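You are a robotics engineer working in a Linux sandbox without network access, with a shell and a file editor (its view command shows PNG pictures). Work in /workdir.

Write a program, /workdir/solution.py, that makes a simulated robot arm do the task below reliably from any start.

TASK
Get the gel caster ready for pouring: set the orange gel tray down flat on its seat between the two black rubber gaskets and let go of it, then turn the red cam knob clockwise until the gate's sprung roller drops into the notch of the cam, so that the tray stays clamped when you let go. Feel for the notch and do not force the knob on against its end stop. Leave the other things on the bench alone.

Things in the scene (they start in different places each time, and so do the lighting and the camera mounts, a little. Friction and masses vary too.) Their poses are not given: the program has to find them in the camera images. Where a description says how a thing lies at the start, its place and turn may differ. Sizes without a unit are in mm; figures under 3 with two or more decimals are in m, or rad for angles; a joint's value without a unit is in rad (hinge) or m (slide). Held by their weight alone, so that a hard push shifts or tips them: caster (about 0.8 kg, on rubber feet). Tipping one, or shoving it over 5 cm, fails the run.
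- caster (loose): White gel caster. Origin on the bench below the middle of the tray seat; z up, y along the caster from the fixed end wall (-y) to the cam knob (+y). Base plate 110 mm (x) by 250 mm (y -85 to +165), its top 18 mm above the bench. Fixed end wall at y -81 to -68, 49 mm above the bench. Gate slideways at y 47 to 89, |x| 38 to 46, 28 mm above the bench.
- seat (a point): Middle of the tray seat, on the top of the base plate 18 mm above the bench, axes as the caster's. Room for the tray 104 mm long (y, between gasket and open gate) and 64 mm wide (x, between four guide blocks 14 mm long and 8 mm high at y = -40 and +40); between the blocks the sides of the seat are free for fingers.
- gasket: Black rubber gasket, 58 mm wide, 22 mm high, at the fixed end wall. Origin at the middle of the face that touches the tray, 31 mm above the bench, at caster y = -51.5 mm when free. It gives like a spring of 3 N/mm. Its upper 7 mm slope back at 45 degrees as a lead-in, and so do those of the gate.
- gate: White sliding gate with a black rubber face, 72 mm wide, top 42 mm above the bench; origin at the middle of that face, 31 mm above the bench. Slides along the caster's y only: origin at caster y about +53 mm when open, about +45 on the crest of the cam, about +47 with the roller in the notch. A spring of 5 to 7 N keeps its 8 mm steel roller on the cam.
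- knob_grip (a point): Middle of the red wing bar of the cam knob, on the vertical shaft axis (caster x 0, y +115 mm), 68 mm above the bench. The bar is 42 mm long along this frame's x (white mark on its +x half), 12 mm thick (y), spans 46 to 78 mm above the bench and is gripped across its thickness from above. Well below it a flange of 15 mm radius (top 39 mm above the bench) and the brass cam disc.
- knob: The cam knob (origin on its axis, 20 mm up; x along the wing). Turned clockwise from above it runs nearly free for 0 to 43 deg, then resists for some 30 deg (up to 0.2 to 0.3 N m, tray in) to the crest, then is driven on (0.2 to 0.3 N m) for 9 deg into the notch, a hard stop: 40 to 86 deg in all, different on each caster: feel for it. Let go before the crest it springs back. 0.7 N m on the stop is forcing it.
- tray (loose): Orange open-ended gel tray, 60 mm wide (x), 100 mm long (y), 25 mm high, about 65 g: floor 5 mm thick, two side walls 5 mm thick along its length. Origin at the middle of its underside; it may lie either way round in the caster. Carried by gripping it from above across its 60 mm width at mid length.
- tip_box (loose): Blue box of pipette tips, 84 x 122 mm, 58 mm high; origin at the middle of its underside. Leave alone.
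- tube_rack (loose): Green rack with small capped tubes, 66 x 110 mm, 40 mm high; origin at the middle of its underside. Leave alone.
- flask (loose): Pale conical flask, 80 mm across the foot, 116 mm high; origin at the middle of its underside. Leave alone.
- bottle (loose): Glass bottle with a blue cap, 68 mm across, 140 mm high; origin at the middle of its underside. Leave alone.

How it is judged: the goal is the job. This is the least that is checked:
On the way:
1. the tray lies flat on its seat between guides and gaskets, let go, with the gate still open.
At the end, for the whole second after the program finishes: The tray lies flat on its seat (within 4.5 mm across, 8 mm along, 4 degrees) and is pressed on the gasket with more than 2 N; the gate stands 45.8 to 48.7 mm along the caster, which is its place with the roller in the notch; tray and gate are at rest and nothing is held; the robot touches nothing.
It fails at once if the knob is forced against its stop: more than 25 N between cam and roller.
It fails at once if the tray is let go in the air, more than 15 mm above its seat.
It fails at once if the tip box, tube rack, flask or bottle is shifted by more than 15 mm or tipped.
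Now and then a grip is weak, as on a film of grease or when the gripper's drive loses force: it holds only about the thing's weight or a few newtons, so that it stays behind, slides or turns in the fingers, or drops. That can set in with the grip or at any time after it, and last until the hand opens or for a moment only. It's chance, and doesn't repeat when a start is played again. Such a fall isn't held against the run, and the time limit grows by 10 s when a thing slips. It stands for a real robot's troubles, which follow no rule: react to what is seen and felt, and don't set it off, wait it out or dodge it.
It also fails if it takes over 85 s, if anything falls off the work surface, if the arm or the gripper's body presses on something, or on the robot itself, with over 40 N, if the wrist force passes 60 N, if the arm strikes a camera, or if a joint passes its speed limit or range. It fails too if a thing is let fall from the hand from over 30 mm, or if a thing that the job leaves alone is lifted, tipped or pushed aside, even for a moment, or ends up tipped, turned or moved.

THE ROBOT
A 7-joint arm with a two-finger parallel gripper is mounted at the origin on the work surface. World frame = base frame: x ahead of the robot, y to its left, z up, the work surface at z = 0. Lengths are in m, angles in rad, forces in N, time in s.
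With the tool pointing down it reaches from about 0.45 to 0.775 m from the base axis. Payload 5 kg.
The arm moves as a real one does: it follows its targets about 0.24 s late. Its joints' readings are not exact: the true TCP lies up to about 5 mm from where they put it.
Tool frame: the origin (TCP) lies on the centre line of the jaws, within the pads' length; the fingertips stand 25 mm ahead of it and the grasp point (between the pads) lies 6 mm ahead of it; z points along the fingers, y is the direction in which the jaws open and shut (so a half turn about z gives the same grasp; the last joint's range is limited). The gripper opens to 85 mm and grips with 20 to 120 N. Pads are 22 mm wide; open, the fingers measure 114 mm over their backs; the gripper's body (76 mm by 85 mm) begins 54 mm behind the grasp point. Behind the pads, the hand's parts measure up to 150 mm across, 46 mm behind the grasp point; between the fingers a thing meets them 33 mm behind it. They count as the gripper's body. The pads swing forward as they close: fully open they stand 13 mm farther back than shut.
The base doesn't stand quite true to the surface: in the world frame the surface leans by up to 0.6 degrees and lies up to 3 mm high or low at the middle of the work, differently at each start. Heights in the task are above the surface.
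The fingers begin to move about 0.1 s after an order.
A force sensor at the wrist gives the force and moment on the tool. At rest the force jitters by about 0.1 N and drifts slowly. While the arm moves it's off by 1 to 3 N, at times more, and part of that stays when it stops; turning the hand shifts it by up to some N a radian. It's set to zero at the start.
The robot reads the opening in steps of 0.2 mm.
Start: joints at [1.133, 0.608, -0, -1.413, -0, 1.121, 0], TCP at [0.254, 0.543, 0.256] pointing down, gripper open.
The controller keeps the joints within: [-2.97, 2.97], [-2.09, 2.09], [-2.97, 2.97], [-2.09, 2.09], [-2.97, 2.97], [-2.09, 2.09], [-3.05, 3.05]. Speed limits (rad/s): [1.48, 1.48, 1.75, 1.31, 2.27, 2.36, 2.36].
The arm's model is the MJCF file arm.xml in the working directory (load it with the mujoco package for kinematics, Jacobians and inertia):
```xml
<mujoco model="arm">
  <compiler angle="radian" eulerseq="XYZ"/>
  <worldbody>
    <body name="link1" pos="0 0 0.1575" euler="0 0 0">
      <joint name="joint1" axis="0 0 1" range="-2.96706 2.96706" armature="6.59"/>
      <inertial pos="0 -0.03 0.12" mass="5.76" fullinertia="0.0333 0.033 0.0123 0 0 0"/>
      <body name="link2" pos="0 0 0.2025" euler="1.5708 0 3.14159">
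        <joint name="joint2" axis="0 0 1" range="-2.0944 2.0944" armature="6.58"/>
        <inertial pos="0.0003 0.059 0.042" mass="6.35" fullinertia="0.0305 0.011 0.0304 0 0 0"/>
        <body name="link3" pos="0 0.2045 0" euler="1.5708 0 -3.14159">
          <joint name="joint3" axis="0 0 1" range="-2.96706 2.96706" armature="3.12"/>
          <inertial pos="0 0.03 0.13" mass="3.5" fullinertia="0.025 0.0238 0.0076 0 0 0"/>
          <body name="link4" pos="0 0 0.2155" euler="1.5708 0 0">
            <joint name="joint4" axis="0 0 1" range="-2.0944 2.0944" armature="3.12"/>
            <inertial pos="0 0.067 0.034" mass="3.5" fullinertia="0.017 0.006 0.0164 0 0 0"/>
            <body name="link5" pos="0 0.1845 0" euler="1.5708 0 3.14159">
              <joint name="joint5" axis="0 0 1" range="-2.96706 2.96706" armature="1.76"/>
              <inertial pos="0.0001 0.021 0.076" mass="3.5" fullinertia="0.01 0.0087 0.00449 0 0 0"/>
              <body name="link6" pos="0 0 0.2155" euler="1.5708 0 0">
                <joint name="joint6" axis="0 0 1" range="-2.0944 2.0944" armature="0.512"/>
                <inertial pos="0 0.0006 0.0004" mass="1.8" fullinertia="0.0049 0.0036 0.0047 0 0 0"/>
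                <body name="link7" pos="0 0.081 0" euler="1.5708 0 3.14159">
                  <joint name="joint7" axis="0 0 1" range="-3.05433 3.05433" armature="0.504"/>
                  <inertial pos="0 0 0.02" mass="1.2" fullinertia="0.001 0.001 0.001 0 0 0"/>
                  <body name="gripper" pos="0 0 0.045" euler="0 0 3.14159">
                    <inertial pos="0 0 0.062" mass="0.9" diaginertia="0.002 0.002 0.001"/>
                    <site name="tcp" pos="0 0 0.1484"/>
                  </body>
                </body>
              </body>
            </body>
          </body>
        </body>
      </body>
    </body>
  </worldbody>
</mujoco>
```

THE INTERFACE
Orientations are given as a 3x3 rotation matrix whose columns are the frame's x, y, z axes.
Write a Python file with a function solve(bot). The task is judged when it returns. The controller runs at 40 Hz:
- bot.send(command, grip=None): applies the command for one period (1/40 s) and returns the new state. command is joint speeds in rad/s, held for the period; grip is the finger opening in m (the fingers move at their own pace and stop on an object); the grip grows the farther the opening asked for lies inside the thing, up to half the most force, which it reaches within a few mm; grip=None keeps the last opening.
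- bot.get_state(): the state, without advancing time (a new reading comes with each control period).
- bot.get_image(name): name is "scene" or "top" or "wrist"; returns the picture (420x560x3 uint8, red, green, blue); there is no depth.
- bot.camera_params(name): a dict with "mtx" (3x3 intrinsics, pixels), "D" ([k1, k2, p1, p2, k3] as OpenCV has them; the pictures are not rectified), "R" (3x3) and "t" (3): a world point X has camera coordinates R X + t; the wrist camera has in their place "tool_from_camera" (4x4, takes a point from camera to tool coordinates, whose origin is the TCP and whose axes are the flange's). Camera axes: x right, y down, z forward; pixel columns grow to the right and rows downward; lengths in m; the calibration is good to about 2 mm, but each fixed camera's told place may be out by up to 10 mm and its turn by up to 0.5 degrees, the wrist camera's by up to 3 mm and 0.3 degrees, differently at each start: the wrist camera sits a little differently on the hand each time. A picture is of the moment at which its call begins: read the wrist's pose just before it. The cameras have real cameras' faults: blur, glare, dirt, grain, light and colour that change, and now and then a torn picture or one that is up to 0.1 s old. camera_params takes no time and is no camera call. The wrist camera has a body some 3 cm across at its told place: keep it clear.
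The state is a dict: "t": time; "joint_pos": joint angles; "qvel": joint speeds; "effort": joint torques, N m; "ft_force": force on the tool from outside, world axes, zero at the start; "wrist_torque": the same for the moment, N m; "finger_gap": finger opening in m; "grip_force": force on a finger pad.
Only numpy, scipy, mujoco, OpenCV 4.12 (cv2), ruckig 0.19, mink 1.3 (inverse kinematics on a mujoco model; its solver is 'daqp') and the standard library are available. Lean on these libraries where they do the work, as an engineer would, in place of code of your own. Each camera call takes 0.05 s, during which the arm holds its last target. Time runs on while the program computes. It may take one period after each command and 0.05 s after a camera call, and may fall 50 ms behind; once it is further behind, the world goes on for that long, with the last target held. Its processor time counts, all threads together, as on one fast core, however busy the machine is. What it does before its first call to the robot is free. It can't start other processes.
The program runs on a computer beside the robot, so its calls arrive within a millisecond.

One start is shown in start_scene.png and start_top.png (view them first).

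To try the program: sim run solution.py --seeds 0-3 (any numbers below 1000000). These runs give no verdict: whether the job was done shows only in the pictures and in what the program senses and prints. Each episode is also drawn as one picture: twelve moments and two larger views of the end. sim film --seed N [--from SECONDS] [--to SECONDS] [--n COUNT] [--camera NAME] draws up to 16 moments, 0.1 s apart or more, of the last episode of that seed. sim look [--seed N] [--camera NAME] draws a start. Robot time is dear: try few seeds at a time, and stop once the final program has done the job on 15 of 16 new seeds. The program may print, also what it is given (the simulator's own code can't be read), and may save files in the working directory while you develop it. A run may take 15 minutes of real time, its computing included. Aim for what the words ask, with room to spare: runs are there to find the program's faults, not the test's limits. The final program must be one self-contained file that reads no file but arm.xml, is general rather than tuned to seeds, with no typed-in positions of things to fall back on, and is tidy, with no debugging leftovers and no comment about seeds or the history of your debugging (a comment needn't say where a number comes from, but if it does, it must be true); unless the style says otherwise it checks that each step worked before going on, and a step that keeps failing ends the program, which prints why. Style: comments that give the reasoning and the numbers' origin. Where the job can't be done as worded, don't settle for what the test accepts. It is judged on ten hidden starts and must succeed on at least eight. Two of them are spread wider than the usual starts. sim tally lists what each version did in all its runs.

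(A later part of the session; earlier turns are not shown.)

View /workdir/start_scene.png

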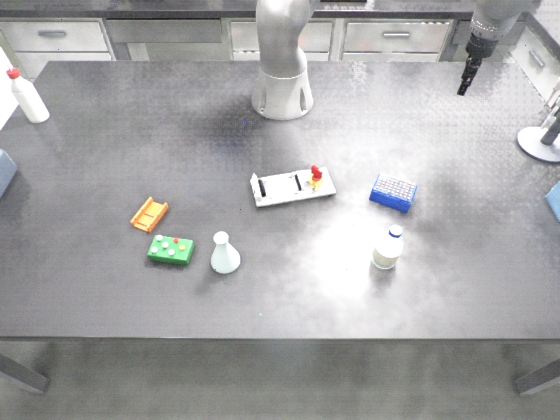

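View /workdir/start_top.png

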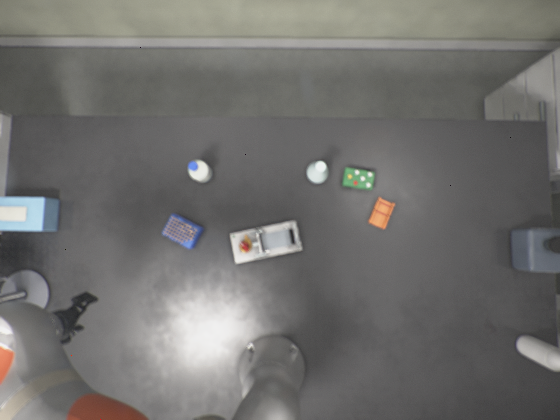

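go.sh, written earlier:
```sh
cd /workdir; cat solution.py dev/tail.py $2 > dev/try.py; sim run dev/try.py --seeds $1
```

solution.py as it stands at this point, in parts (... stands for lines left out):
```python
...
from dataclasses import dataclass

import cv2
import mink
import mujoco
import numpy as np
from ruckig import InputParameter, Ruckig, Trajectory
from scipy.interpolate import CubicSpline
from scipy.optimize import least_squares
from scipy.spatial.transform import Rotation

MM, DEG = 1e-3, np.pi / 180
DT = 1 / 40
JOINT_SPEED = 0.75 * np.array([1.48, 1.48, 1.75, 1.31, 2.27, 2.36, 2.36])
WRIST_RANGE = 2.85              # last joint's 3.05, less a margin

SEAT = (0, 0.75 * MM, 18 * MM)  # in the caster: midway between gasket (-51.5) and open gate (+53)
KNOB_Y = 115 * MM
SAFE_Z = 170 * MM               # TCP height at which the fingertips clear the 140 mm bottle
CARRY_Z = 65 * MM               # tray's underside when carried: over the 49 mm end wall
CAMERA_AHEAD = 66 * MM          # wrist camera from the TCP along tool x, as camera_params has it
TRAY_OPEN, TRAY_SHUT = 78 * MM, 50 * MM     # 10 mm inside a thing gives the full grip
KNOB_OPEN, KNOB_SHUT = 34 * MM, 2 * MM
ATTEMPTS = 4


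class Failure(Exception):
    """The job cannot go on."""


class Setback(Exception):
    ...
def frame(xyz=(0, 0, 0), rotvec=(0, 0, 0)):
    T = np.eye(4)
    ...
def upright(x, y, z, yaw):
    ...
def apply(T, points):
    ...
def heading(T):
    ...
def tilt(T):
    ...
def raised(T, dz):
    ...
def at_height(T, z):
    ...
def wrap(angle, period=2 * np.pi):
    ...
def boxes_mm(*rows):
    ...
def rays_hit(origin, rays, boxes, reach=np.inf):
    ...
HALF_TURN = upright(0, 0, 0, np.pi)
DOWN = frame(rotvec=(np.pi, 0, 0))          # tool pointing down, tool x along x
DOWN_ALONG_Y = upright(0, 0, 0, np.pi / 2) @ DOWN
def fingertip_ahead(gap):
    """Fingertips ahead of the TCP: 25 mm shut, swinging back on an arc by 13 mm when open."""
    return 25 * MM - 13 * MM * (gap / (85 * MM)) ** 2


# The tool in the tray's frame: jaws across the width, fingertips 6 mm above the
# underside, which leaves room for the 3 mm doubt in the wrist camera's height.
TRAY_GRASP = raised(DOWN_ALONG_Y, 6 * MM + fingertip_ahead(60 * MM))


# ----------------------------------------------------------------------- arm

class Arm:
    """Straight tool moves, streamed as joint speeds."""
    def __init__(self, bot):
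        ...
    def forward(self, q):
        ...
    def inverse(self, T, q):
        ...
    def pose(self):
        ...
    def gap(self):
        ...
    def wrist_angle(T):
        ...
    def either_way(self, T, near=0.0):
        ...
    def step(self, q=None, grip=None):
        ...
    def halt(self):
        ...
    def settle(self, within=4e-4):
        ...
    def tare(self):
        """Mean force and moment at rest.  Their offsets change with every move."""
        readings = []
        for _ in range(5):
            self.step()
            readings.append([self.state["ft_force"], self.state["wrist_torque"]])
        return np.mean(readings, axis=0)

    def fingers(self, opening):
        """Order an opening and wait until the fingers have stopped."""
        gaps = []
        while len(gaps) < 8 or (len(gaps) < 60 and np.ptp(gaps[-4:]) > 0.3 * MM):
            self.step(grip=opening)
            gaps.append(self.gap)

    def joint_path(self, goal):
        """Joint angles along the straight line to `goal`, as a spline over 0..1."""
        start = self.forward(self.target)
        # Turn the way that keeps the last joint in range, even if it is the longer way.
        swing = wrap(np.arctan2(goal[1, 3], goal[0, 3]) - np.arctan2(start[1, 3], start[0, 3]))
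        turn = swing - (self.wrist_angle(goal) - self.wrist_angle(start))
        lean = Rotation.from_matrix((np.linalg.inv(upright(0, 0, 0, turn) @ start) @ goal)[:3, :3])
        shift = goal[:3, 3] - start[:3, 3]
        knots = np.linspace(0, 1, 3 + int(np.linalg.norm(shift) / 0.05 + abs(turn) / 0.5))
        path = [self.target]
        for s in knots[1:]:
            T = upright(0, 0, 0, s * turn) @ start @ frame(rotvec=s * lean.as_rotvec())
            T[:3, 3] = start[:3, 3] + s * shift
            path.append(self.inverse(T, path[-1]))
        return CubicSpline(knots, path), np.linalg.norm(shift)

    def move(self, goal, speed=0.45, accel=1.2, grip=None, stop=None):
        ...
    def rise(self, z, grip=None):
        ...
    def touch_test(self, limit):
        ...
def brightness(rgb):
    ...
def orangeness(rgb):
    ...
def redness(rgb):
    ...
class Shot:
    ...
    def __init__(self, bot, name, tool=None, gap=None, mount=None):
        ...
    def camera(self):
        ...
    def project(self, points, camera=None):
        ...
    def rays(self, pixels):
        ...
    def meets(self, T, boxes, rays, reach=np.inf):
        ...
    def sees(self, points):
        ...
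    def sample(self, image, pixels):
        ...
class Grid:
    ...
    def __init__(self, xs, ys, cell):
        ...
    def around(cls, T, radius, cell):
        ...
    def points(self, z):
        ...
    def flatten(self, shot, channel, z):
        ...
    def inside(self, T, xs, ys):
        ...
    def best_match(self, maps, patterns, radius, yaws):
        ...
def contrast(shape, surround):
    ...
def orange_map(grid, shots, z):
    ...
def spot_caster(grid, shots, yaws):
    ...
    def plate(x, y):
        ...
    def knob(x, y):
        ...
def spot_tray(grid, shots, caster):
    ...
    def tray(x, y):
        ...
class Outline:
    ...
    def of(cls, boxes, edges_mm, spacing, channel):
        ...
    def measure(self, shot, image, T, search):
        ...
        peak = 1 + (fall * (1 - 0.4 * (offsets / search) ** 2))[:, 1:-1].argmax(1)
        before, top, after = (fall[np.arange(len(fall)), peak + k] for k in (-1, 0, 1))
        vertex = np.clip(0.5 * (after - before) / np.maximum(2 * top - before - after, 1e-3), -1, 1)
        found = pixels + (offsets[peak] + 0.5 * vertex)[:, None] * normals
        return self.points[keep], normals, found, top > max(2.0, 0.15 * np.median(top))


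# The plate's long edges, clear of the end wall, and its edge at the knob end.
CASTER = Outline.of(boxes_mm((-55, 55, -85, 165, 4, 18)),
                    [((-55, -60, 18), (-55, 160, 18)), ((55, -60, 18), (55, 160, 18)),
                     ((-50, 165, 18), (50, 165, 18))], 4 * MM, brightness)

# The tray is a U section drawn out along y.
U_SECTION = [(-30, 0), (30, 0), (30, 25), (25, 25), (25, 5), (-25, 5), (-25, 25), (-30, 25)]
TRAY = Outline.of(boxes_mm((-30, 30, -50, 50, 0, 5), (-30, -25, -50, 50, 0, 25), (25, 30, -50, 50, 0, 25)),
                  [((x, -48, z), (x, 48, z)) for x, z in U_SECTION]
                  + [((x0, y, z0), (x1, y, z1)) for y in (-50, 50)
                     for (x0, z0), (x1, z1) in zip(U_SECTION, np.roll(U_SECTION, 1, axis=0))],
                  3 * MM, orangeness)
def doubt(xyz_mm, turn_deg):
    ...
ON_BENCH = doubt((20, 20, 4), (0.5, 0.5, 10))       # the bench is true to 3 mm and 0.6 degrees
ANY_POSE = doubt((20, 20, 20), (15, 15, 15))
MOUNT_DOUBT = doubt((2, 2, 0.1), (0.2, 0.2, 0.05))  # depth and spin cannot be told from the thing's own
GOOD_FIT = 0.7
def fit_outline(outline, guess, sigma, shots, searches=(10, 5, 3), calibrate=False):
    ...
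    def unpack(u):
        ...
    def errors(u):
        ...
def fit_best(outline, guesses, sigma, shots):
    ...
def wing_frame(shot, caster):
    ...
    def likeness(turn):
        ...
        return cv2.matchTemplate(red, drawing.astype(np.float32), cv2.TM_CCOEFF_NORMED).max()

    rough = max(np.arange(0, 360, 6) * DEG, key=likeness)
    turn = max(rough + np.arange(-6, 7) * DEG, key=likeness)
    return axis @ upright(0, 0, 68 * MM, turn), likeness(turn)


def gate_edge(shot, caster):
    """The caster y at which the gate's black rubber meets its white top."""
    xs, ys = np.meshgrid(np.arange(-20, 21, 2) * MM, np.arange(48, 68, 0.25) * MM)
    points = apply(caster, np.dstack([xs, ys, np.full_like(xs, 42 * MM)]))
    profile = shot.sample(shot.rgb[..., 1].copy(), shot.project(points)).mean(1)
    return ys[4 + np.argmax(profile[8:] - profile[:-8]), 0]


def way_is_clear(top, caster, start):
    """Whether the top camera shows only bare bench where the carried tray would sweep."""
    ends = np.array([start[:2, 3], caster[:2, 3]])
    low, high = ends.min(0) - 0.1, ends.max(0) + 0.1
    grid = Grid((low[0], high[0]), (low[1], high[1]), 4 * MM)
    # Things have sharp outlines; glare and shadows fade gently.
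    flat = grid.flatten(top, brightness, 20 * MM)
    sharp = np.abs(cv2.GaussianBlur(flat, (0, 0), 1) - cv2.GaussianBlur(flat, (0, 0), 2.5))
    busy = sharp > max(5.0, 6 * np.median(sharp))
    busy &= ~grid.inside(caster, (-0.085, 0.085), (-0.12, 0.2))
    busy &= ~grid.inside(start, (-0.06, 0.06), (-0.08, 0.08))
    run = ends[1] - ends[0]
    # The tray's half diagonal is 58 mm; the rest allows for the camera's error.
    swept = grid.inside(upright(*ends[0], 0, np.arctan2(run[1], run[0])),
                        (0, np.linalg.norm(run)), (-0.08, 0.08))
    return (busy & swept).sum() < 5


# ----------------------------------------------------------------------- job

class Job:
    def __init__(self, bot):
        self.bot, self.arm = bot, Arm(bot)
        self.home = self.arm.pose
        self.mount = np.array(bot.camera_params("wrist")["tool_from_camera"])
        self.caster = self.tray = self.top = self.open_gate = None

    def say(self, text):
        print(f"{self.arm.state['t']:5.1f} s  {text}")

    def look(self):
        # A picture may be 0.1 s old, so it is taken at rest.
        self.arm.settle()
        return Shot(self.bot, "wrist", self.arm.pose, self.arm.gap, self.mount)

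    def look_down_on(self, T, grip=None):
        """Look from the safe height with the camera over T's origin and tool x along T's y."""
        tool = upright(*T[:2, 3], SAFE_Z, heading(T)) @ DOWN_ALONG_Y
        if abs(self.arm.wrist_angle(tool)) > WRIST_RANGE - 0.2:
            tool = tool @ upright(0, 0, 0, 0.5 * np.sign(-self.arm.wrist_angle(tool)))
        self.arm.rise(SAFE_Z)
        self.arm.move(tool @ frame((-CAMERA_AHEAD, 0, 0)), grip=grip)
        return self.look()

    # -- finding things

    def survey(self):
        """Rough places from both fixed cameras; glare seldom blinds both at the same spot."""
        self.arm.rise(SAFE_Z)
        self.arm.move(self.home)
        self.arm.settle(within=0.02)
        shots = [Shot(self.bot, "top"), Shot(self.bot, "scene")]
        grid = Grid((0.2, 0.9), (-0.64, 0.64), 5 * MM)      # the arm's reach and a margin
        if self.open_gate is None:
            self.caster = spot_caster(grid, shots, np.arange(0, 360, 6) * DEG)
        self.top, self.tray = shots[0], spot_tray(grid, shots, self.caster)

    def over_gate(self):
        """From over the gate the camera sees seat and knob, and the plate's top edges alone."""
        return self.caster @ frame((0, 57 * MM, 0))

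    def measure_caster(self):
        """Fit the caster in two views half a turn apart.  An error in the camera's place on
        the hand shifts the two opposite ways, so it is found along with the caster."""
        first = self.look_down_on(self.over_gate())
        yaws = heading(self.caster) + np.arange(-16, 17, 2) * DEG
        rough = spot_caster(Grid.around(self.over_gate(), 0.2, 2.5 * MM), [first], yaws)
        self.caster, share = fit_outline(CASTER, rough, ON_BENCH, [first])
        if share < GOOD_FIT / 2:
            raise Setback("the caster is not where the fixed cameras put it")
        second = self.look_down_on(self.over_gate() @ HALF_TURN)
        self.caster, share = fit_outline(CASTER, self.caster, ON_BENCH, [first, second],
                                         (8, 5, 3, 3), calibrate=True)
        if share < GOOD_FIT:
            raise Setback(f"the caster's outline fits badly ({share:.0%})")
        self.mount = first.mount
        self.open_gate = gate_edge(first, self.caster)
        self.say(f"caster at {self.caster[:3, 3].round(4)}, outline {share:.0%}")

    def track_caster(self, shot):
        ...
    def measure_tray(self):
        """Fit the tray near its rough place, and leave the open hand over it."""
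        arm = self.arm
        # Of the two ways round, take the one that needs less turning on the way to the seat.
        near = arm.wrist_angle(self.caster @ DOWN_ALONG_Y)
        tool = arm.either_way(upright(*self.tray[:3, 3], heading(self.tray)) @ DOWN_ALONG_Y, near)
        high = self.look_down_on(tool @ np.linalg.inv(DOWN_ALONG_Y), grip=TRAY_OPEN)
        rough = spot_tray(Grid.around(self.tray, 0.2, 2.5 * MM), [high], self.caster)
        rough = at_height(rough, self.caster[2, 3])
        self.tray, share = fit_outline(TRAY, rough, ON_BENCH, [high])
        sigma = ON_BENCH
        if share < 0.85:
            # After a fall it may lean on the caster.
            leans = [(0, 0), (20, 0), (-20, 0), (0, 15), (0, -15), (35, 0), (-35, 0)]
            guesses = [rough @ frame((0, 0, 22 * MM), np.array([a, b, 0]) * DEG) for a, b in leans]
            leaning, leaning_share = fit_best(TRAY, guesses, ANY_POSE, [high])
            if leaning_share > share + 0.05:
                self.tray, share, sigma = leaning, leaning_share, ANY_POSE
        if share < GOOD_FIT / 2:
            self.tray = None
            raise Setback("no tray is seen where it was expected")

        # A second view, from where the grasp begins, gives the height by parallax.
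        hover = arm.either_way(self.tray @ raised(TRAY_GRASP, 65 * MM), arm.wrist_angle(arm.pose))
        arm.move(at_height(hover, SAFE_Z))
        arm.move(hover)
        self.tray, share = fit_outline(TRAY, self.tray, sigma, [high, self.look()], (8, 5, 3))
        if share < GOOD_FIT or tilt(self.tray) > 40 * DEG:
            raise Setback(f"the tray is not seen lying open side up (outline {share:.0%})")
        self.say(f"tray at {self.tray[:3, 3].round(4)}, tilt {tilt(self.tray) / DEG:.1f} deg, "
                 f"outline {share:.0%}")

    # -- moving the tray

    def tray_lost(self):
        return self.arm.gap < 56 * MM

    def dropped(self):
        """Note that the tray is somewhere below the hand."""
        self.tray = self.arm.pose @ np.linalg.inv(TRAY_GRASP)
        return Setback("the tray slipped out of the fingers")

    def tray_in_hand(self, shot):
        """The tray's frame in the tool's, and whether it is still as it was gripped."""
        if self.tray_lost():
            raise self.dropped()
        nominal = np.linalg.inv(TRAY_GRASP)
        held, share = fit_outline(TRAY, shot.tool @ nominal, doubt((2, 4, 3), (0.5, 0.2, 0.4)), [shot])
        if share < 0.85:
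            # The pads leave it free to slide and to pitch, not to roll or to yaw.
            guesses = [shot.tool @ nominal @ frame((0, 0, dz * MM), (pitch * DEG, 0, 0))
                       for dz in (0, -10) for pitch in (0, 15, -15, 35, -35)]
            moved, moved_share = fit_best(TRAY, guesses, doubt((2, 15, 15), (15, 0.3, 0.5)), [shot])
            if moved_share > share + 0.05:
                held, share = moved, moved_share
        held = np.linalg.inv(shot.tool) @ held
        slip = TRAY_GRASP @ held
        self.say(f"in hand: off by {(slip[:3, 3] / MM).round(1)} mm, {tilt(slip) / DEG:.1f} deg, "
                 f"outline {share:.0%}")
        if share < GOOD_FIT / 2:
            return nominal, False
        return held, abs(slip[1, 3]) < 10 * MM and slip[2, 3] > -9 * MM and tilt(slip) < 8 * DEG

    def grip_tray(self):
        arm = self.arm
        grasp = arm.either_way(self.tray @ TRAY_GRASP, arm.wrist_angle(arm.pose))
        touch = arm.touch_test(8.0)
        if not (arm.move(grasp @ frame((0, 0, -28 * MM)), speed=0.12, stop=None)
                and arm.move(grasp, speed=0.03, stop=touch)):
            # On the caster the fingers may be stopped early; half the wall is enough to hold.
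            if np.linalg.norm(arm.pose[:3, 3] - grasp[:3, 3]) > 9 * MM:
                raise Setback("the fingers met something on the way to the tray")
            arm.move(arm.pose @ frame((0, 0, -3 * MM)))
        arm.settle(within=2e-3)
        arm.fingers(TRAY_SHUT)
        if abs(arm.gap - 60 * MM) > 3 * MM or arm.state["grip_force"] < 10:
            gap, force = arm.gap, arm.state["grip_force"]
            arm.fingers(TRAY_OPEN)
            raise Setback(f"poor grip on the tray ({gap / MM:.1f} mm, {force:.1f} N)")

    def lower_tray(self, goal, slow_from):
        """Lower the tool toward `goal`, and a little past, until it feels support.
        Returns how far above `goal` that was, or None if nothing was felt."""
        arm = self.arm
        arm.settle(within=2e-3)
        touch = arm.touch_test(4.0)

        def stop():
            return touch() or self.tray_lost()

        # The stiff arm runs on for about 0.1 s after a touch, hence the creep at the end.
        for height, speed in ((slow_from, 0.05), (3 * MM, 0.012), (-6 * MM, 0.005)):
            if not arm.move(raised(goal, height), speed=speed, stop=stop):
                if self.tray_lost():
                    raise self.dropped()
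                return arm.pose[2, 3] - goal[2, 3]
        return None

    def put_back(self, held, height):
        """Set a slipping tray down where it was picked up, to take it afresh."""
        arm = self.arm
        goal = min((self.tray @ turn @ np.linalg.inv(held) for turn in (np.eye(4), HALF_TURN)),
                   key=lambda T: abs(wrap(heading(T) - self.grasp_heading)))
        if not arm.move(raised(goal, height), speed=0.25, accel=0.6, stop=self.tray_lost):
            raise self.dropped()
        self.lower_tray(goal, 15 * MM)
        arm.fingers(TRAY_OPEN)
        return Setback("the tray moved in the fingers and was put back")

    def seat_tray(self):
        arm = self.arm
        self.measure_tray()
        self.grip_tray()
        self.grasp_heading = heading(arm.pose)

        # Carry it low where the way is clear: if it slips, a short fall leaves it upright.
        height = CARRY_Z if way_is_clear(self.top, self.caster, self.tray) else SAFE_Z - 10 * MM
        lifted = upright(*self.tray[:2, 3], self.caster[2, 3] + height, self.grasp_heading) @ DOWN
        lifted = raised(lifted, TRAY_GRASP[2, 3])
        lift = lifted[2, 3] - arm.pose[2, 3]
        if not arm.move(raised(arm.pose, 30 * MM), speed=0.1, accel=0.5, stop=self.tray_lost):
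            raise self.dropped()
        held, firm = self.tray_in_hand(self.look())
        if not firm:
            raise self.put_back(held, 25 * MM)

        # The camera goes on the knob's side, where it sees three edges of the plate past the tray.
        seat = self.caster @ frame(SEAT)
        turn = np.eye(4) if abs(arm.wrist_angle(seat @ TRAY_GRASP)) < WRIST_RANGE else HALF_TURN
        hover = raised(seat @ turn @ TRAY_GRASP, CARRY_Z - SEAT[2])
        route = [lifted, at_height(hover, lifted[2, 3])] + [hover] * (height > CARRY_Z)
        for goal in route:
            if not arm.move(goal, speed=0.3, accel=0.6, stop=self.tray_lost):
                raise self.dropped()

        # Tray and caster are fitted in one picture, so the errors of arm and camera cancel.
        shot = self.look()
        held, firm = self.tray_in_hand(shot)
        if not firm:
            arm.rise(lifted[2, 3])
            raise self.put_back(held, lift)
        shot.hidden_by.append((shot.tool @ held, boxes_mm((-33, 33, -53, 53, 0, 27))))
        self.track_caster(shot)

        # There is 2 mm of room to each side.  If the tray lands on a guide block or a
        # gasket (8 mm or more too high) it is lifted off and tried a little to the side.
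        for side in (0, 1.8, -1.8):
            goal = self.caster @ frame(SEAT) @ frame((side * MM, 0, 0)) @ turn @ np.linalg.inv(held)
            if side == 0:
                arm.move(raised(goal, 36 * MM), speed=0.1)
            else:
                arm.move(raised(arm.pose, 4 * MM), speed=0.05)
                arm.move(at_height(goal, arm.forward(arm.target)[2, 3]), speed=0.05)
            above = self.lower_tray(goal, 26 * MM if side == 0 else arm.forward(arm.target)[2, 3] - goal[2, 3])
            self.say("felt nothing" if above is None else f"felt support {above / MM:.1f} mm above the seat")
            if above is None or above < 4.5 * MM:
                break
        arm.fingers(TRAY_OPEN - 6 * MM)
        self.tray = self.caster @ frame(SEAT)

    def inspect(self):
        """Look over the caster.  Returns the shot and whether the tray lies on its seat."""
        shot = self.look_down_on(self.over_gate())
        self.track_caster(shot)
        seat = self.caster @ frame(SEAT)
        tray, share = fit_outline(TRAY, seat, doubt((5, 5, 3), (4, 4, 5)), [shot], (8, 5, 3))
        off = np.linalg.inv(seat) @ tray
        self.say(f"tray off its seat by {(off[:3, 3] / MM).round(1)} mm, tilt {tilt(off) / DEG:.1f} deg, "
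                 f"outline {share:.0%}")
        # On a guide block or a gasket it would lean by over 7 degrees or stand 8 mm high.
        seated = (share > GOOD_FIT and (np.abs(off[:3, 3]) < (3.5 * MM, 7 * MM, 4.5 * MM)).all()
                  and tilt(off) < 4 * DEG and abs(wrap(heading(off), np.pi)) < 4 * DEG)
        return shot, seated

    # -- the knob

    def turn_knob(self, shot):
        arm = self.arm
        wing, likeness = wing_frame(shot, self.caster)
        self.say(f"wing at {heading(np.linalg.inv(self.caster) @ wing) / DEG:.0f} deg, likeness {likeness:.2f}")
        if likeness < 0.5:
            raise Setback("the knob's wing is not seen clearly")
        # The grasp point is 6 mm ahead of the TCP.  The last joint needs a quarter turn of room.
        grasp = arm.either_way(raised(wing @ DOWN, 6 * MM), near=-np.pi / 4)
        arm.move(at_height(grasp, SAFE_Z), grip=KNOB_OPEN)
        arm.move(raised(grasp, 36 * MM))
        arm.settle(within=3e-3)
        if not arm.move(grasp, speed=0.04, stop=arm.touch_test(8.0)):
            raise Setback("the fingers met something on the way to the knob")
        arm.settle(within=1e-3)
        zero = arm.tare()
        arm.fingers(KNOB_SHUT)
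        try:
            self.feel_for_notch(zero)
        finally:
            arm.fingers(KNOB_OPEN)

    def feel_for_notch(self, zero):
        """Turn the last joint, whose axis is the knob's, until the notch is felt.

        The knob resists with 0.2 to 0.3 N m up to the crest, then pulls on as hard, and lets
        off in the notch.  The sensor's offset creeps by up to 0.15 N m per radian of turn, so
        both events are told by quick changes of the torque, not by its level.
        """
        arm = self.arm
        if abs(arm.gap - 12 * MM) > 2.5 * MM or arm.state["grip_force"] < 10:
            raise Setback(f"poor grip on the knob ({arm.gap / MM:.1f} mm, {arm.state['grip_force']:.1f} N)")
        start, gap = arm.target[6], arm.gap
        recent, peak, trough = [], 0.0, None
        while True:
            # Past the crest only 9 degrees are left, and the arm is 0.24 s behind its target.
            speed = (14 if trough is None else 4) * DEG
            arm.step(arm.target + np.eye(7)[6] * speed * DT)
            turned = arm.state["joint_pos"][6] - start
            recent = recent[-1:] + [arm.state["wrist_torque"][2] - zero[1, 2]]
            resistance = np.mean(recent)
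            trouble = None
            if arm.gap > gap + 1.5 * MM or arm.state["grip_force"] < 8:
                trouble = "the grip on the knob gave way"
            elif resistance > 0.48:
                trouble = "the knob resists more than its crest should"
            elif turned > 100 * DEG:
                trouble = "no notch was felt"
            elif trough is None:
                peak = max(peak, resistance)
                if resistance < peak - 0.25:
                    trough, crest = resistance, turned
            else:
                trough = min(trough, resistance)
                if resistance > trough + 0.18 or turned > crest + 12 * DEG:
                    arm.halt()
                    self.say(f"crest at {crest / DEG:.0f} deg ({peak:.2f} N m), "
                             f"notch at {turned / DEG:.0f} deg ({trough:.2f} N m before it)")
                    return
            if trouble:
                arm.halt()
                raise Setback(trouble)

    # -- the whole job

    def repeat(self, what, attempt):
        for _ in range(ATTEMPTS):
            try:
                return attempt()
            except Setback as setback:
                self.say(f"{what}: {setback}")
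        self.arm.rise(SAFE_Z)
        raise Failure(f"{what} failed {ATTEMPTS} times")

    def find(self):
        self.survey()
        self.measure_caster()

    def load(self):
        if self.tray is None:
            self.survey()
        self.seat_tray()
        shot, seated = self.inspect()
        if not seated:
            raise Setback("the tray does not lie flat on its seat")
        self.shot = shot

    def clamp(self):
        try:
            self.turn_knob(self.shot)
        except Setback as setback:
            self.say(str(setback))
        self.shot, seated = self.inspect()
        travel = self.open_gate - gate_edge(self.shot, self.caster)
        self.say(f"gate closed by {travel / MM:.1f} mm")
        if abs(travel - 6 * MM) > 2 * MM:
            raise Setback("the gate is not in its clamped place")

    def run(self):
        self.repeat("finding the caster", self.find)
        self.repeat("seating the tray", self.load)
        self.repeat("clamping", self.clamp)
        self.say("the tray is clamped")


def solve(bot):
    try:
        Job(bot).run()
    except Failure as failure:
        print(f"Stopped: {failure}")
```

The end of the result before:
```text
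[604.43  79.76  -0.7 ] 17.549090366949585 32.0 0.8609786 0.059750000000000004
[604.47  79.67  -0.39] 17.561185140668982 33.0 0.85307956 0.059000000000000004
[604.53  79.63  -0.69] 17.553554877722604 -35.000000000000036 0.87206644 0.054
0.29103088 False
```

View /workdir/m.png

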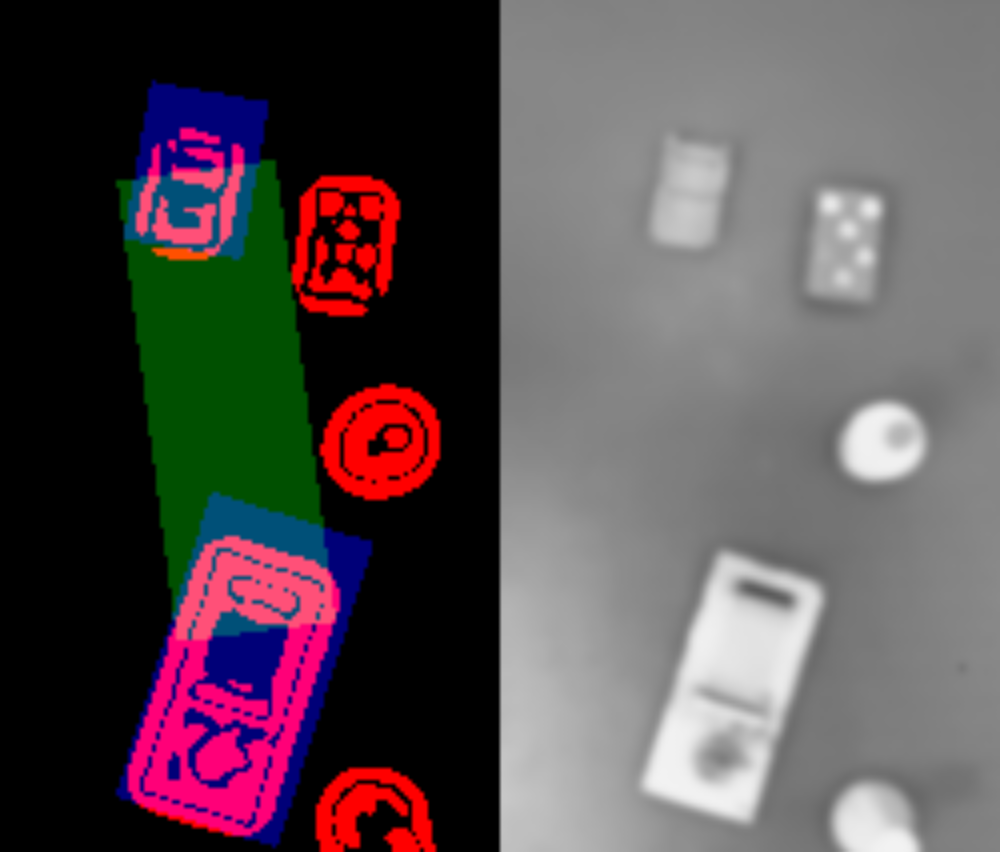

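```bash
cd /workdir; cat > dev/ed1.py <<'E'
s=open('solution.py').read()
def rep(a,b):
    global s
    assert s.count(a)==1,a
    s=s.replace(a,b)
def between(a,b,new):
    global s
    i=s.index(a); j=s.index(b,i) if b else len(s); s=s[:i]+new+s[j:]
rep('''ATTEMPTS = 4
''','''LOOK_REACH = (0.44, 0.77)       # distances from the base axis at which the hand can point down
# Glare depends on where the camera stands, so each new attempt at a step looks from
# this far to the side.  Their number is the number of attempts.
SIDESTEPS = (0, 25 * MM, -25 * MM, 0)
''')
between('    def fingers(self','    def joint_path','''    def open_hand(self, opening):
        """Order an opening and wait until the fingers have stopped."""
        gaps = []
        while len(gaps) < 8 or (len(gaps) < 60 and np.ptp(gaps[-4:]) > 0.3 * MM):
            self.step(grip=opening)
            gaps.append(self.gap)

    def grip(self, width):
        """Close gently on a thing.  Returns whether it is that wide and firmly held."""
        full = width - 10 * MM      # the grip is at its fullest a few mm inside the thing
        for opening in np.arange(self.gap, full, -0.06 * DT):
            self.step(grip=opening)
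        self.open_hand(full)
        return abs(self.gap - width) < 2.5 * MM and self.state["grip_force"] > WEAK_GRIP

''')
between('TRAY_OPEN, TRAY_SHUT','LOOK_REACH','''TRAY_WIDTH, TRAY_OPEN = 60 * MM, 78 * MM
WING_WIDTH, WING_OPEN = 12 * MM, 34 * MM
WEAK_GRIP = 15.0                # a sound grip reads about 60 N; 0.3 N m on 22 mm pads takes 14 N
''')
rep('fingertip_ahead(60 * MM))','fingertip_ahead(TRAY_WIDTH))')
rep('''        return CubicSpline(knots''','''        if np.linalg.norm(self.forward(path[-1])[:3, 3] - goal[:3, 3]) > 3 * MM:
            raise Setback(f"{goal[:3, 3].round(3)} is out of reach")
        return CubicSpline(knots''')
between("# The plate's long edges","# The tray is a U",'''# The plate's long edges, clear of the end wall, and its edge at the knob end.  The rim is
# rounded, which puts the edge seen from above 0.3 mm inside the plate and 1 mm below its top.
CASTER = Outline.of(boxes_mm((-54.7, 54.7, -85, 164.7, 4, 17)),
                    [((-54.7, -60, 17), (-54.7, 160, 17)), ((54.7, -60, 17), (54.7, 160, 17)),
                     ((-50, 164.7, 17), (50, 164.7, 17))], 4 * MM, brightness)

''')
between('def gate_edge','# ----------------------------------------------------------------------- job','''def gate_edge(shot, caster):
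    """The caster y at which the gate's black rubber meets its white top (about 59 mm when open)."""
    xs, ys = np.meshgrid(np.arange(-20, 21, 2) * MM, np.arange(47, 66, 0.25) * MM)
    points = apply(caster, np.dstack([xs, ys, np.full_like(xs, 42 * MM)]))
    profile = shot.sample(shot.rgb[..., 1].copy(), shot.project(points)).mean(1)
    return ys[gaussian_filter1d(profile, 4, order=1).argmax(), 0]


def way_is_clear(top, caster, tray):
    """Whether the top camera shows only bare bench where the carried tray would sweep."""
    # That camera may be 2 cm out; where it shows the caster tells by how much.
    seen = spot_caster(Grid.around(caster, 0.2, 4 * MM), [top], [heading(caster)])
    error = frame(np.clip(seen[:3, 3] - caster[:3, 3], -0.025, 0.025))
    caster, tray = error @ caster, error @ tray
    ends = np.array([tray[:2, 3], caster[:2, 3]])
    low, high = ends.min(0) - 0.1, ends.max(0) + 0.1
    grid = Grid((low[0], high[0]), (low[1], high[1]), 4 * MM)
    # Things have sharp outlines; glare and shadows fade gently.
    flat = grid.flatten(top, brightness, 20 * MM)
    sharp = cv2.GaussianBlur(flat, (0, 0), 1) - cv2.GaussianBlur(flat, (0, 0), 2.5)
    busy = sharp > max(5.0, 6 * np.median(np.abs(sharp)))
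    busy &= ~grid.inside(caster, (-0.08, 0.08), (-0.115, 0.19))
    busy &= ~grid.inside(tray, (-0.06, 0.06), (-0.08, 0.08))
    run = ends[1] - ends[0]
    # The tray's half diagonal is 58 mm; the rest is margin.
    swept = grid.inside(upright(*ends[0], 0, np.arctan2(run[1], run[0])),
                        (0, np.linalg.norm(run)), (-0.075, 0.075))
    return (busy & swept).sum() < 5


''')
rep('from scipy.optimize','from scipy.ndimage import gaussian_filter1d\nfrom scipy.optimize')
rep('''        self.caster = self.tray = self.top = self.open_gate = None
''','''        self.sidestep = 0
        self.caster = self.tray = None      # their frames as last known
        self.top = None                     # the top camera's picture of the bench
        self.overview = None                # the latest wrist picture of the whole caster
        self.open_gate = None               # gate_edge() before the knob is turned
''')
between('    def look_down_on','    def over_gate','''    def look_down_on(self, T, grip=None):
        """Look from the safe height with the camera over T's origin and tool x along T's y."""
        arm = self.arm
        camera = upright(*T[:2, 3], SAFE_Z, heading(T)) @ frame((self.sidestep, 0, 0)) @ DOWN_ALONG_Y
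        tool = camera @ frame((-CAMERA_AHEAD, 0, 0))
        radius = np.linalg.norm(tool[:2, 3])
        tool[:2, 3] *= np.clip(radius, *LOOK_REACH) / radius
        wrist = arm.wrist_angle(tool)
        tool = tool @ upright(0, 0, 0, np.clip(wrist, -WRIST_RANGE, WRIST_RANGE) - wrist)
        arm.rise(SAFE_Z)
        arm.move(tool, grip=grip)
        return self.look()

    # -- finding things

    def survey(self):
        """Rough places from both fixed cameras; glare seldom blinds both at the same spot."""
        self.arm.rise(SAFE_Z)
        self.arm.move(self.home)        # out of the cameras' way
        self.arm.settle(within=0.02)
        shots = [Shot(self.bot, "top"), Shot(self.bot, "scene")]
        grid = Grid((0.2, 0.9), (-0.64, 0.64), 5 * MM)      # the arm's reach and a margin
        if self.overview is None:
            self.caster = spot_caster(grid, shots, np.arange(0, 360, 6) * DEG)
        self.top, self.tray = shots[0], spot_tray(grid, shots, self.caster)

''')
rep('''        self.mount = first.mount
        self.open_gate = gate_edge(first, self.caster)
''','''        self.mount, self.overview = first.mount, first
''')
between('    def tray_lost','    def tray_in_hand','''    def tray_lost(self):
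        return self.arm.gap < TRAY_WIDTH - 4 * MM

    def dropped(self):
        """Note that the tray is somewhere below the hand."""
        self.tray = self.arm.pose @ np.linalg.inv(TRAY_GRASP)
        return Setback("the tray slipped out of the fingers")

    def carry(self, goal, speed=0.3):
        if not self.arm.move(goal, speed=speed, accel=0.6, stop=self.tray_lost):
            raise self.dropped()

''')
between('    def grip_tray',None,'''    def grip_tray(self):
        arm = self.arm
        grasp = arm.either_way(self.tray @ TRAY_GRASP, arm.wrist_angle(arm.pose))
        touch = arm.touch_test(8.0)
        arm.move(grasp @ frame((0, 0, -36 * MM)), speed=0.1)
        if not arm.move(grasp, speed=0.035, stop=touch):
            # On the caster the fingers may be stopped early; half the wall is enough to hold.
            if np.linalg.norm(arm.pose[:3, 3] - grasp[:3, 3]) > 7 * MM:
                raise Setback("the fingers met something on the way to the tray")
            arm.move(arm.pose @ frame((0, 0, -4 * MM)))     # room for the pads to swing forward
        arm.settle(within=2e-3)
        if not arm.grip(TRAY_WIDTH):
            poor = Setback(f"poor grip on the tray ({arm.gap / MM:.1f} mm, {arm.state['grip_force']:.1f} N)")
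            arm.open_hand(TRAY_OPEN)
            raise poor

    def lower_tray(self, goal, clear_to):
        """Lower the tool toward `goal`, and a little past, until the tray has support.  Nothing
        is in the way down to `clear_to` above the goal.  Returns the height left to the goal."""
        arm = self.arm
        arm.settle(within=2e-3)
        touch = arm.touch_test(4.0)     # above the 1 to 3 N that motion adds to the reading
        # The stiff arm runs on for about 0.1 s after a touch, hence the creep at the end.
        # In a weak grip the tray gives no touch but slides up until the fingertips land.
        for height, speed in ((clear_to, 0.05), (3 * MM, 0.014), (-6 * MM, 0.006)):
            if not arm.move(raised(goal, height), speed=speed, stop=lambda: touch() or self.tray_lost()):
                break
        if self.tray_lost():
            raise self.dropped()
        return arm.pose[2, 3] - goal[2, 3]

    def put_back(self, route, held):
        """Retrace `route` and set the tray down where it was picked up, to take it afresh."""
        for goal in route[::-1]:
            self.carry(goal)
        goal = self.arm.either_way(self.tray @ TRAY_GRASP, self.arm.wrist_angle(self.arm.pose))
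        goal = goal @ np.linalg.inv(TRAY_GRASP) @ np.linalg.inv(held)
        self.carry(raised(goal, 20 * MM))
        self.lower_tray(goal, 10 * MM)
        self.arm.open_hand(TRAY_OPEN)

    def seat_tray(self):
        arm = self.arm
        self.measure_tray()
        # Carry it low where the way is clear: if it slips, a short fall leaves it upright.
        height = CARRY_Z if way_is_clear(self.top, self.caster, self.tray) else SAFE_Z - 10 * MM
        self.grip_tray()

        self.carry(raised(arm.pose, 28 * MM), speed=0.1)
        held, firm = self.tray_in_hand(self.look())
        if not firm:
            self.put_back([], held)
            raise Setback("the tray moved in the fingers and was put back")

        # The camera goes on the knob's side, where it sees most of the plate past the tray.
        seat = frame(SEAT)
        if abs(arm.wrist_angle(self.caster @ seat @ TRAY_GRASP)) > WRIST_RANGE:
            seat = seat @ HALF_TURN
        hover = raised(self.caster @ seat @ TRAY_GRASP, CARRY_Z - SEAT[2])
        z = max(hover[2, 3] + height - CARRY_Z, arm.pose[2, 3])
        route = [upright(*arm.pose[:2, 3], z, heading(arm.pose)) @ DOWN, at_height(hover, z)]
        self.say(f"carrying the tray {height / MM:.0f} mm above the bench")
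        for goal in route:
            self.carry(goal)

        # There is 2 mm of room to each side.  If the tray lands on a guide block or a
        # gasket (8 mm or more too high) it is lifted off and tried a little to the side.
        for side in (0, 1.8 * MM, -1.8 * MM):
            if abs(arm.pose[2, 3] - hover[2, 3]) > 5 * MM:
                self.carry(hover)
            # Tray and caster are fitted in one picture, so the errors of arm and camera cancel.
            shot = self.look()
            held, _ = self.tray_in_hand(shot)
            if held is None or tilt(held) > 20 * DEG:
                break
            shot.hidden_by.append((shot.tool @ held, boxes_mm((-33, 33, -53, 53, 0, 27))))
            self.track_caster(shot)
            place = self.caster @ seat @ frame((side, 0, 0))
            goal = place @ np.linalg.inv(held)
            self.carry(raised(goal, 36 * MM), speed=0.1)
            above = self.lower_tray(goal, 26 * MM)      # the gate's top is 24 mm above the seat
            self.say(f"tray stopped {above / MM:.1f} mm above the seat")
            if above > 4.5 * MM:
                # It may only have slid down in the fingers.
                held, _ = self.tray_in_hand(self.look())
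                if held is not None:
                    above = (arm.pose @ held)[2, 3] - place[2, 3]
            if above < 4.5 * MM:
                arm.open_hand(TRAY_WIDTH + 12 * MM)
                self.tray = place
                return
        self.put_back(route, held)
        raise Setback("the tray would not go on its seat and was put back")

    def inspect(self):
        """Look over the caster.  Returns whether the tray lies on its seat."""
        self.overview = self.look_down_on(self.over_gate(), grip=TRAY_OPEN)
        self.track_caster(self.overview)
        seat = self.caster @ frame(SEAT)
        tray, share = fit_outline(TRAY, seat, doubt((5, 5, 3), (4, 4, 5)), [self.overview], (8, 5, 3))
        off = np.linalg.inv(seat) @ tray
        self.say(f"tray off its seat by {(off[:3, 3] / MM).round(1)} mm, tilt {tilt(off) / DEG:.1f} deg, "
                 f"outline {share:.0%}")
        # On a guide block or a gasket it would lean by over 7 degrees or stand 8 mm high.
        return (share > GOOD_FIT and (np.abs(off[:3, 3]) < (3.5 * MM, 7 * MM, 4.5 * MM)).all()
                and tilt(off) < 4 * DEG and abs(heading(off)) < 4 * DEG)

    # -- the knob

    def turn_knob(self):
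        arm = self.arm
        wing, likeness = wing_frame(self.overview, self.caster)
        self.say(f"wing at {heading(np.linalg.inv(self.caster) @ wing) / DEG:.0f} deg, likeness {likeness:.2f}")
        if likeness < 0.5:
            raise Setback("the knob's wing is not seen clearly")
        # The grasp point is 6 mm ahead of the TCP.  The last joint needs a quarter turn of room.
        grasp = arm.either_way(raised(wing @ DOWN, 6 * MM), near=-np.pi / 4)
        arm.move(at_height(grasp, SAFE_Z), grip=WING_OPEN)
        arm.move(raised(grasp, 36 * MM))
        arm.settle(within=3e-3)
        if not arm.move(grasp, speed=0.04, stop=arm.touch_test(8.0)):
            raise Setback("the fingers met something on the way to the knob")
        arm.settle(within=1e-3)
        zero = arm.tare()[1, 2]
        try:
            if not arm.grip(WING_WIDTH):
                raise Setback(f"poor grip on the knob ({arm.gap / MM:.1f} mm, {arm.state['grip_force']:.1f} N)")
            self.feel_for_notch(zero)
        finally:
            arm.halt()
            arm.open_hand(WING_OPEN)

    def feel_for_notch(self, zero):
        """Turn the last joint, whose axis is the knob's, until the notch is felt.

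        The knob resists with 0.2 to 0.3 N m up to the crest, then pulls on as hard, and lets
        off in the notch.  The sensor's offset creeps with the turn (0.15 N m a radian was
        seen), so all is told by changes of the torque, not by its level.
        """
        arm = self.arm
        start, gap = arm.target[6], arm.gap
        torques, crest = [0.0], None        # the torque resisting the turn, period by period
        while True:
            # Past the crest only 9 degrees are left, and the arm is 0.24 s behind its target.
            speed = (14 if crest is None else 4) * DEG
            arm.step(arm.target + np.eye(7)[6] * speed * DT)
            turned = arm.state["joint_pos"][6] - start
            torques.append((torques[-1] + arm.state["wrist_torque"][2] - zero) / 2)
            recent = torques[-60:]          # 1.5 s: some 20 degrees before the crest
            rise, fall = torques[-1] - min(recent), max(recent) - torques[-1]
            if arm.gap > gap + 1.5 * MM or arm.state["grip_force"] < WEAK_GRIP:
                # Turning on would let the hand get ahead and then wrench the knob after it.
                raise Setback("the grip on the knob gave way")
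            if crest is None:
                # The cam's first 10 degrees are light, so there a steep rise can only be the stop.
                if rise > (0.25 if turned < 10 * DEG else 0.42):
                    raise Setback("the knob resists more than its cam should")
                if turned > 95 * DEG:
                    raise Setback("no crest was felt")
                if fall > 0.25:
                    crest, at_crest = turned, len(torques) - 1
            elif torques[-1] > min(torques[at_crest:]) + 0.18 or turned > crest + 12 * DEG:
                self.say(f"over the crest at {crest / DEG:.0f} deg, in the notch at {turned / DEG:.0f} deg; "
                         f"torque {max(torques):.2f}, {min(torques):.2f}, {torques[-1]:.2f} N m")
                return

    # -- the three steps

    def find(self):
        self.survey()
        self.measure_caster()

    def load(self):
        if self.tray is None:
            self.survey()
        # A tray that slipped out right over its seat may have fallen into place.
        over_seat = np.linalg.norm(self.tray[:2, 3] - self.caster[:2, 3]) < 15 * MM
        if not (over_seat and self.inspect()):
            self.seat_tray()
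            if not self.inspect():
                raise Setback("the tray does not lie flat on its seat")
        self.open_gate = gate_edge(self.overview, self.caster)

    def clamp(self):
        try:
            self.turn_knob()
        except Setback as setback:
            self.say(setback)       # past the crest the cam finishes by itself, so look first
        seated = self.inspect()
        travel = self.open_gate - gate_edge(self.overview, self.caster)
        self.say(f"gate closed by {travel / MM:.1f} mm")
        # With the roller in the notch the gate has gone 6 mm; short of the crest it springs back.
        if abs(travel - 6 * MM) > 2.2 * MM:
            raise Setback("the gate is not in its clamped place")
        if not seated:
            raise Failure("the gate is shut, but the tray is not seen flat on its seat")

    def repeat(self, what, step):
        for self.sidestep in SIDESTEPS:
            try:
                return step()
            except Setback as setback:
                self.say(f"{what}: {setback}")
        self.arm.rise(SAFE_Z)
        raise Failure(f"{what} failed {len(SIDESTEPS)} times")

    def run(self):
        self.repeat("finding the caster", self.find)
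        self.repeat("seating the tray", self.load)
        self.repeat("clamping", self.clamp)
        self.say("the tray is clamped")


def solve(bot):
    try:
        Job(bot).run()
    except Failure as failure:
        print(f"Stopped: {failure}")
''')
rep('''        if share < GOOD_FIT / 2:
            return nominal, False
''','''        if share < GOOD_FIT / 2:
            return nominal, False       # it is between the fingers, but not seen well
''')
s=s.replace('if held is None or tilt(held) > 20 * DEG:','if tilt(held) > 20 * DEG:').replace('''                held, _ = self.tray_in_hand(self.look())
                if held is not None:
                    above = (arm.pose @ held)[2, 3] - place[2, 3]
''','''                held, _ = self.tray_in_hand(self.look())
                above = (arm.pose @ held)[2, 3] - place[2, 3]
''')
rep('''caster at {self.caster[:3, 3].round(4)}''','''caster at {(self.caster[:3, 3] / MM).round(1)} mm''')
rep('''tray at {self.tray[:3, 3].round(4)}''','''tray at {(self.tray[:3, 3] / MM).round(1)} mm''')
open('solution.py','w').write(s)
E
python3 dev/ed1.py && sh dev/go.sh 10-15
```

```text
seed 10: ran (43.21 s, 0.38 s of it while the program computed)
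  peaks (forces smoothed over 0.04 s; joint_speed as a share of its limit): {'wrist_N': 19.99, 'joint_speed': 0.71}
  printed:
    log 17393.81
      6.5 s  caster at [650.   58.9   2.8] mm, outline 100%
     12.7 s  tray at [ 466.3 -163.7    2.9] mm, tilt 0.6 deg, outline 99%
     16.8 s  in hand: off by [ 0.2 -0.2 -0.3] mm, 0.0 deg, outline 100%
     16.8 s  carrying the tray 65 mm above the bench
     20.1 s  in hand: off by [ 0.3 -0.1 -1.1] mm, 0.2 deg, outline 91%
     24.6 s  tray stopped 0.3 mm above the seat
     26.4 s  tray off its seat by [-0.2  0.   0.3] mm, tilt 1.1 deg, outline 100%
     26.4 s  wing at 33 deg, likeness 0.80
     38.1 s  over the crest at 73 deg, in the notch at 83 deg; torque 0.23, -0.22, -0.04 N m
     41.8 s  tray off its seat by [ 0.1 -3.2 -0.1] mm, tilt 0.6 deg, outline 100%
     41.8 s  gate closed by 5.8 mm
     41.8 s  the tray is clamped
seed 11: ran (40.54 s, 0.32 s of it while the program computed)
  peaks (forces smoothed over 0.04 s; joint_speed as a share of its limit): {'wrist_N': 14.33, 'joint_speed': 0.71}
  printed:
    log 17393.80
      6.5 s  caster at [605.6  -1.   -2.2] mm, outline 100%
     12.4 s  tray at [ 448.5 -366.7   -1. ] mm, tilt 0.1 deg, outline 100%
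     16.4 s  in hand: off by [-0.7  0.7  1. ] mm, 0.1 deg, outline 100%
     16.4 s  carrying the tray 65 mm above the bench
     20.0 s  in hand: off by [-0.2  0.1 -0.8] mm, 0.0 deg, outline 93%
     24.5 s  tray stopped 0.8 mm above the seat
     26.3 s  tray off its seat by [ 0.2 -0.1  1.4] mm, tilt 0.4 deg, outline 100%
     26.3 s  wing at 35 deg, likeness 0.84
     35.7 s  over the crest at 43 deg, in the notch at 52 deg; torque 0.30, -0.14, 0.04 N m
     39.1 s  tray off its seat by [ 0.5 -3.4  0.7] mm, tilt 1.2 deg, outline 100%
     39.1 s  gate closed by 5.5 mm
     39.1 s  the tray is clamped
seed 12: ran (44.67 s, 0.29 s of it while the program computed)
  peaks (forces smoothed over 0.04 s; joint_speed as a share of its limit): {'wrist_N': 26.08, 'joint_speed': 0.71}
  printed:
    log 17393.80
      6.3 s  caster at [432.3 116.2   3.1] mm, outline 100%
     12.8 s  tray at [ 562.5 -247.7    6.2] mm, tilt 0.3 deg, outline 99%
     16.8 s  in hand: off by [0.3 0.4 1.5] mm, 0.1 deg, outline 100%
     16.8 s  carrying the tray 160 mm above the bench
     22.0 s  in hand: off by [0.2 0.1 0.6] mm, 0.1 deg, outline 88%
     26.4 s  tray stopped 1.1 mm above the seat
     28.3 s  tray off its seat by [0.3 0.3 1.6] mm, tilt 1.2 deg, outline 99%
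     28.3 s  wing at 34 deg, likeness 0.86
     39.5 s  over the crest at 71 deg, in the notch at 79 deg; torque 0.33, -0.09, 0.09 N m
     43.2 s  tray off its seat by [ 0.3 -3.1  0.9] mm, tilt 0.9 deg, outline 100%
     43.2 s  gate closed by 5.8 mm
     43.2 s  the tray is clamped
seed 13: ran (40.44 s, 0.32 s of it while the program computed)
  peaks (forces smoothed over 0.04 s; joint_speed as a share of its limit): {'wrist_N': 19.35, 'joint_speed': 0.71}
  printed:
    log 17393.80
      6.6 s  caster at [573.3 -63.    4.2] mm, outline 100%
     12.5 s  tray at [ 529.7 -270.6    4.4] mm, tilt 0.5 deg, outline 100%
     16.5 s  in hand: off by [-0.2 -0.3 -0.6] mm, 0.1 deg, outline 95%
     16.5 s  carrying the tray 65 mm above the bench
     19.8 s  in hand: off by [-0.1 -0.1 -1.3] mm, 0.2 deg, outline 95%
     24.3 s  tray stopped -0.0 mm above the seat
     26.2 s  tray off its seat by [-0.1 -0.3  0.2] mm, tilt 0.1 deg, outline 100%
     26.2 s  wing at 36 deg, likeness 0.77
     35.6 s  over the crest at 43 deg, in the notch at 52 deg; torque 0.21, -0.26, -0.08 N m
     39.0 s  tray off its seat by [-0.1 -3.5 -0.1] mm, tilt 0.3 deg, outline 100%
     39.0 s  gate closed by 5.5 mm
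     39.0 s  the tray is clamped
seed 14: ran (40.84 s, 0.32 s of it while the program computed)
  peaks (forces smoothed over 0.04 s; joint_speed as a share of its limit): {'wrist_N': 14.96, 'joint_speed': 0.71}
  printed:
    log 17455.68
      6.3 s  caster at [623.2 106.3   2.8] mm, outline 100%
     11.4 s  tray at [ 636.7 -203.4    5.8] mm, tilt 0.9 deg, outline 100%
     15.4 s  in hand: off by [ 0.4 -0.7 -0.9] mm, 0.0 deg, outline 100%
     15.4 s  carrying the tray 65 mm above the bench
     19.3 s  in hand: off by [ 0.4 -1.5 -2.4] mm, 0.1 deg, outline 90%
     23.8 s  tray stopped 0.4 mm above the seat
     25.6 s  tray off its seat by [-0.1 -0.1  0.4] mm, tilt 1.2 deg, outline 100%
     25.6 s  wing at 32 deg, likeness 0.81
     35.9 s  over the crest at 56 deg, in the notch at 64 deg; torque 0.29, -0.16, 0.03 N m
     39.4 s  tray off its seat by [ 0.1 -3.1  0.3] mm, tilt 1.3 deg, outline 100%
     39.4 s  gate closed by 5.5 mm
     39.4 s  the tray is clamped
seed 15: ran (43.66 s, 0.51 s of it while the program computed)
  peaks (forces smoothed over 0.04 s; joint_speed as a share of its limit): {'wrist_N': 22.67, 'joint_speed': 0.71}
  printed:
    log 17456.25
      6.8 s  caster at [492.6 -30.1   1.6] mm, outline 100%
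     13.6 s  tray at [ 468.1 -328.9   -1. ] mm, tilt 0.3 deg, outline 91%
     17.5 s  in hand: off by [0.  0.8 1.4] mm, 0.1 deg, outline 100%
     17.5 s  carrying the tray 65 mm above the bench
     20.8 s  in hand: off by [ 0.1  0.1 -0.1] mm, 0.1 deg, outline 91%
     25.3 s  tray stopped 0.2 mm above the seat
     27.1 s  tray off its seat by [ 0.1 -0.5  0.2] mm, tilt 0.8 deg, outline 99%
     27.1 s  wing at 32 deg, likeness 0.78
     38.5 s  over the crest at 72 deg, in the notch at 80 deg; torque 0.22, -0.20, -0.02 N m
     42.2 s  tray off its seat by [ 1.2 -2.6 -0.3] mm, tilt 5.4 deg, outline 99%
     42.2 s  gate closed by 5.8 mm
    Stopped: the gate is shut, but the tray is not seen flat on its seat
seed 10 drawn, picture: /workdir/pics/film_12_10.png
seed 11 drawn, picture: /workdir/pics/film_12_11.png
seed 12 drawn, picture: /workdir/pics/film_12_12.png
seed 13 drawn, picture: /workdir/pics/film_12_13.png
seed 14 drawn, picture: /workdir/pics/film_12_14.png
seed 15 drawn, picture: /workdir/pics/film_12_15.png
6 run
```

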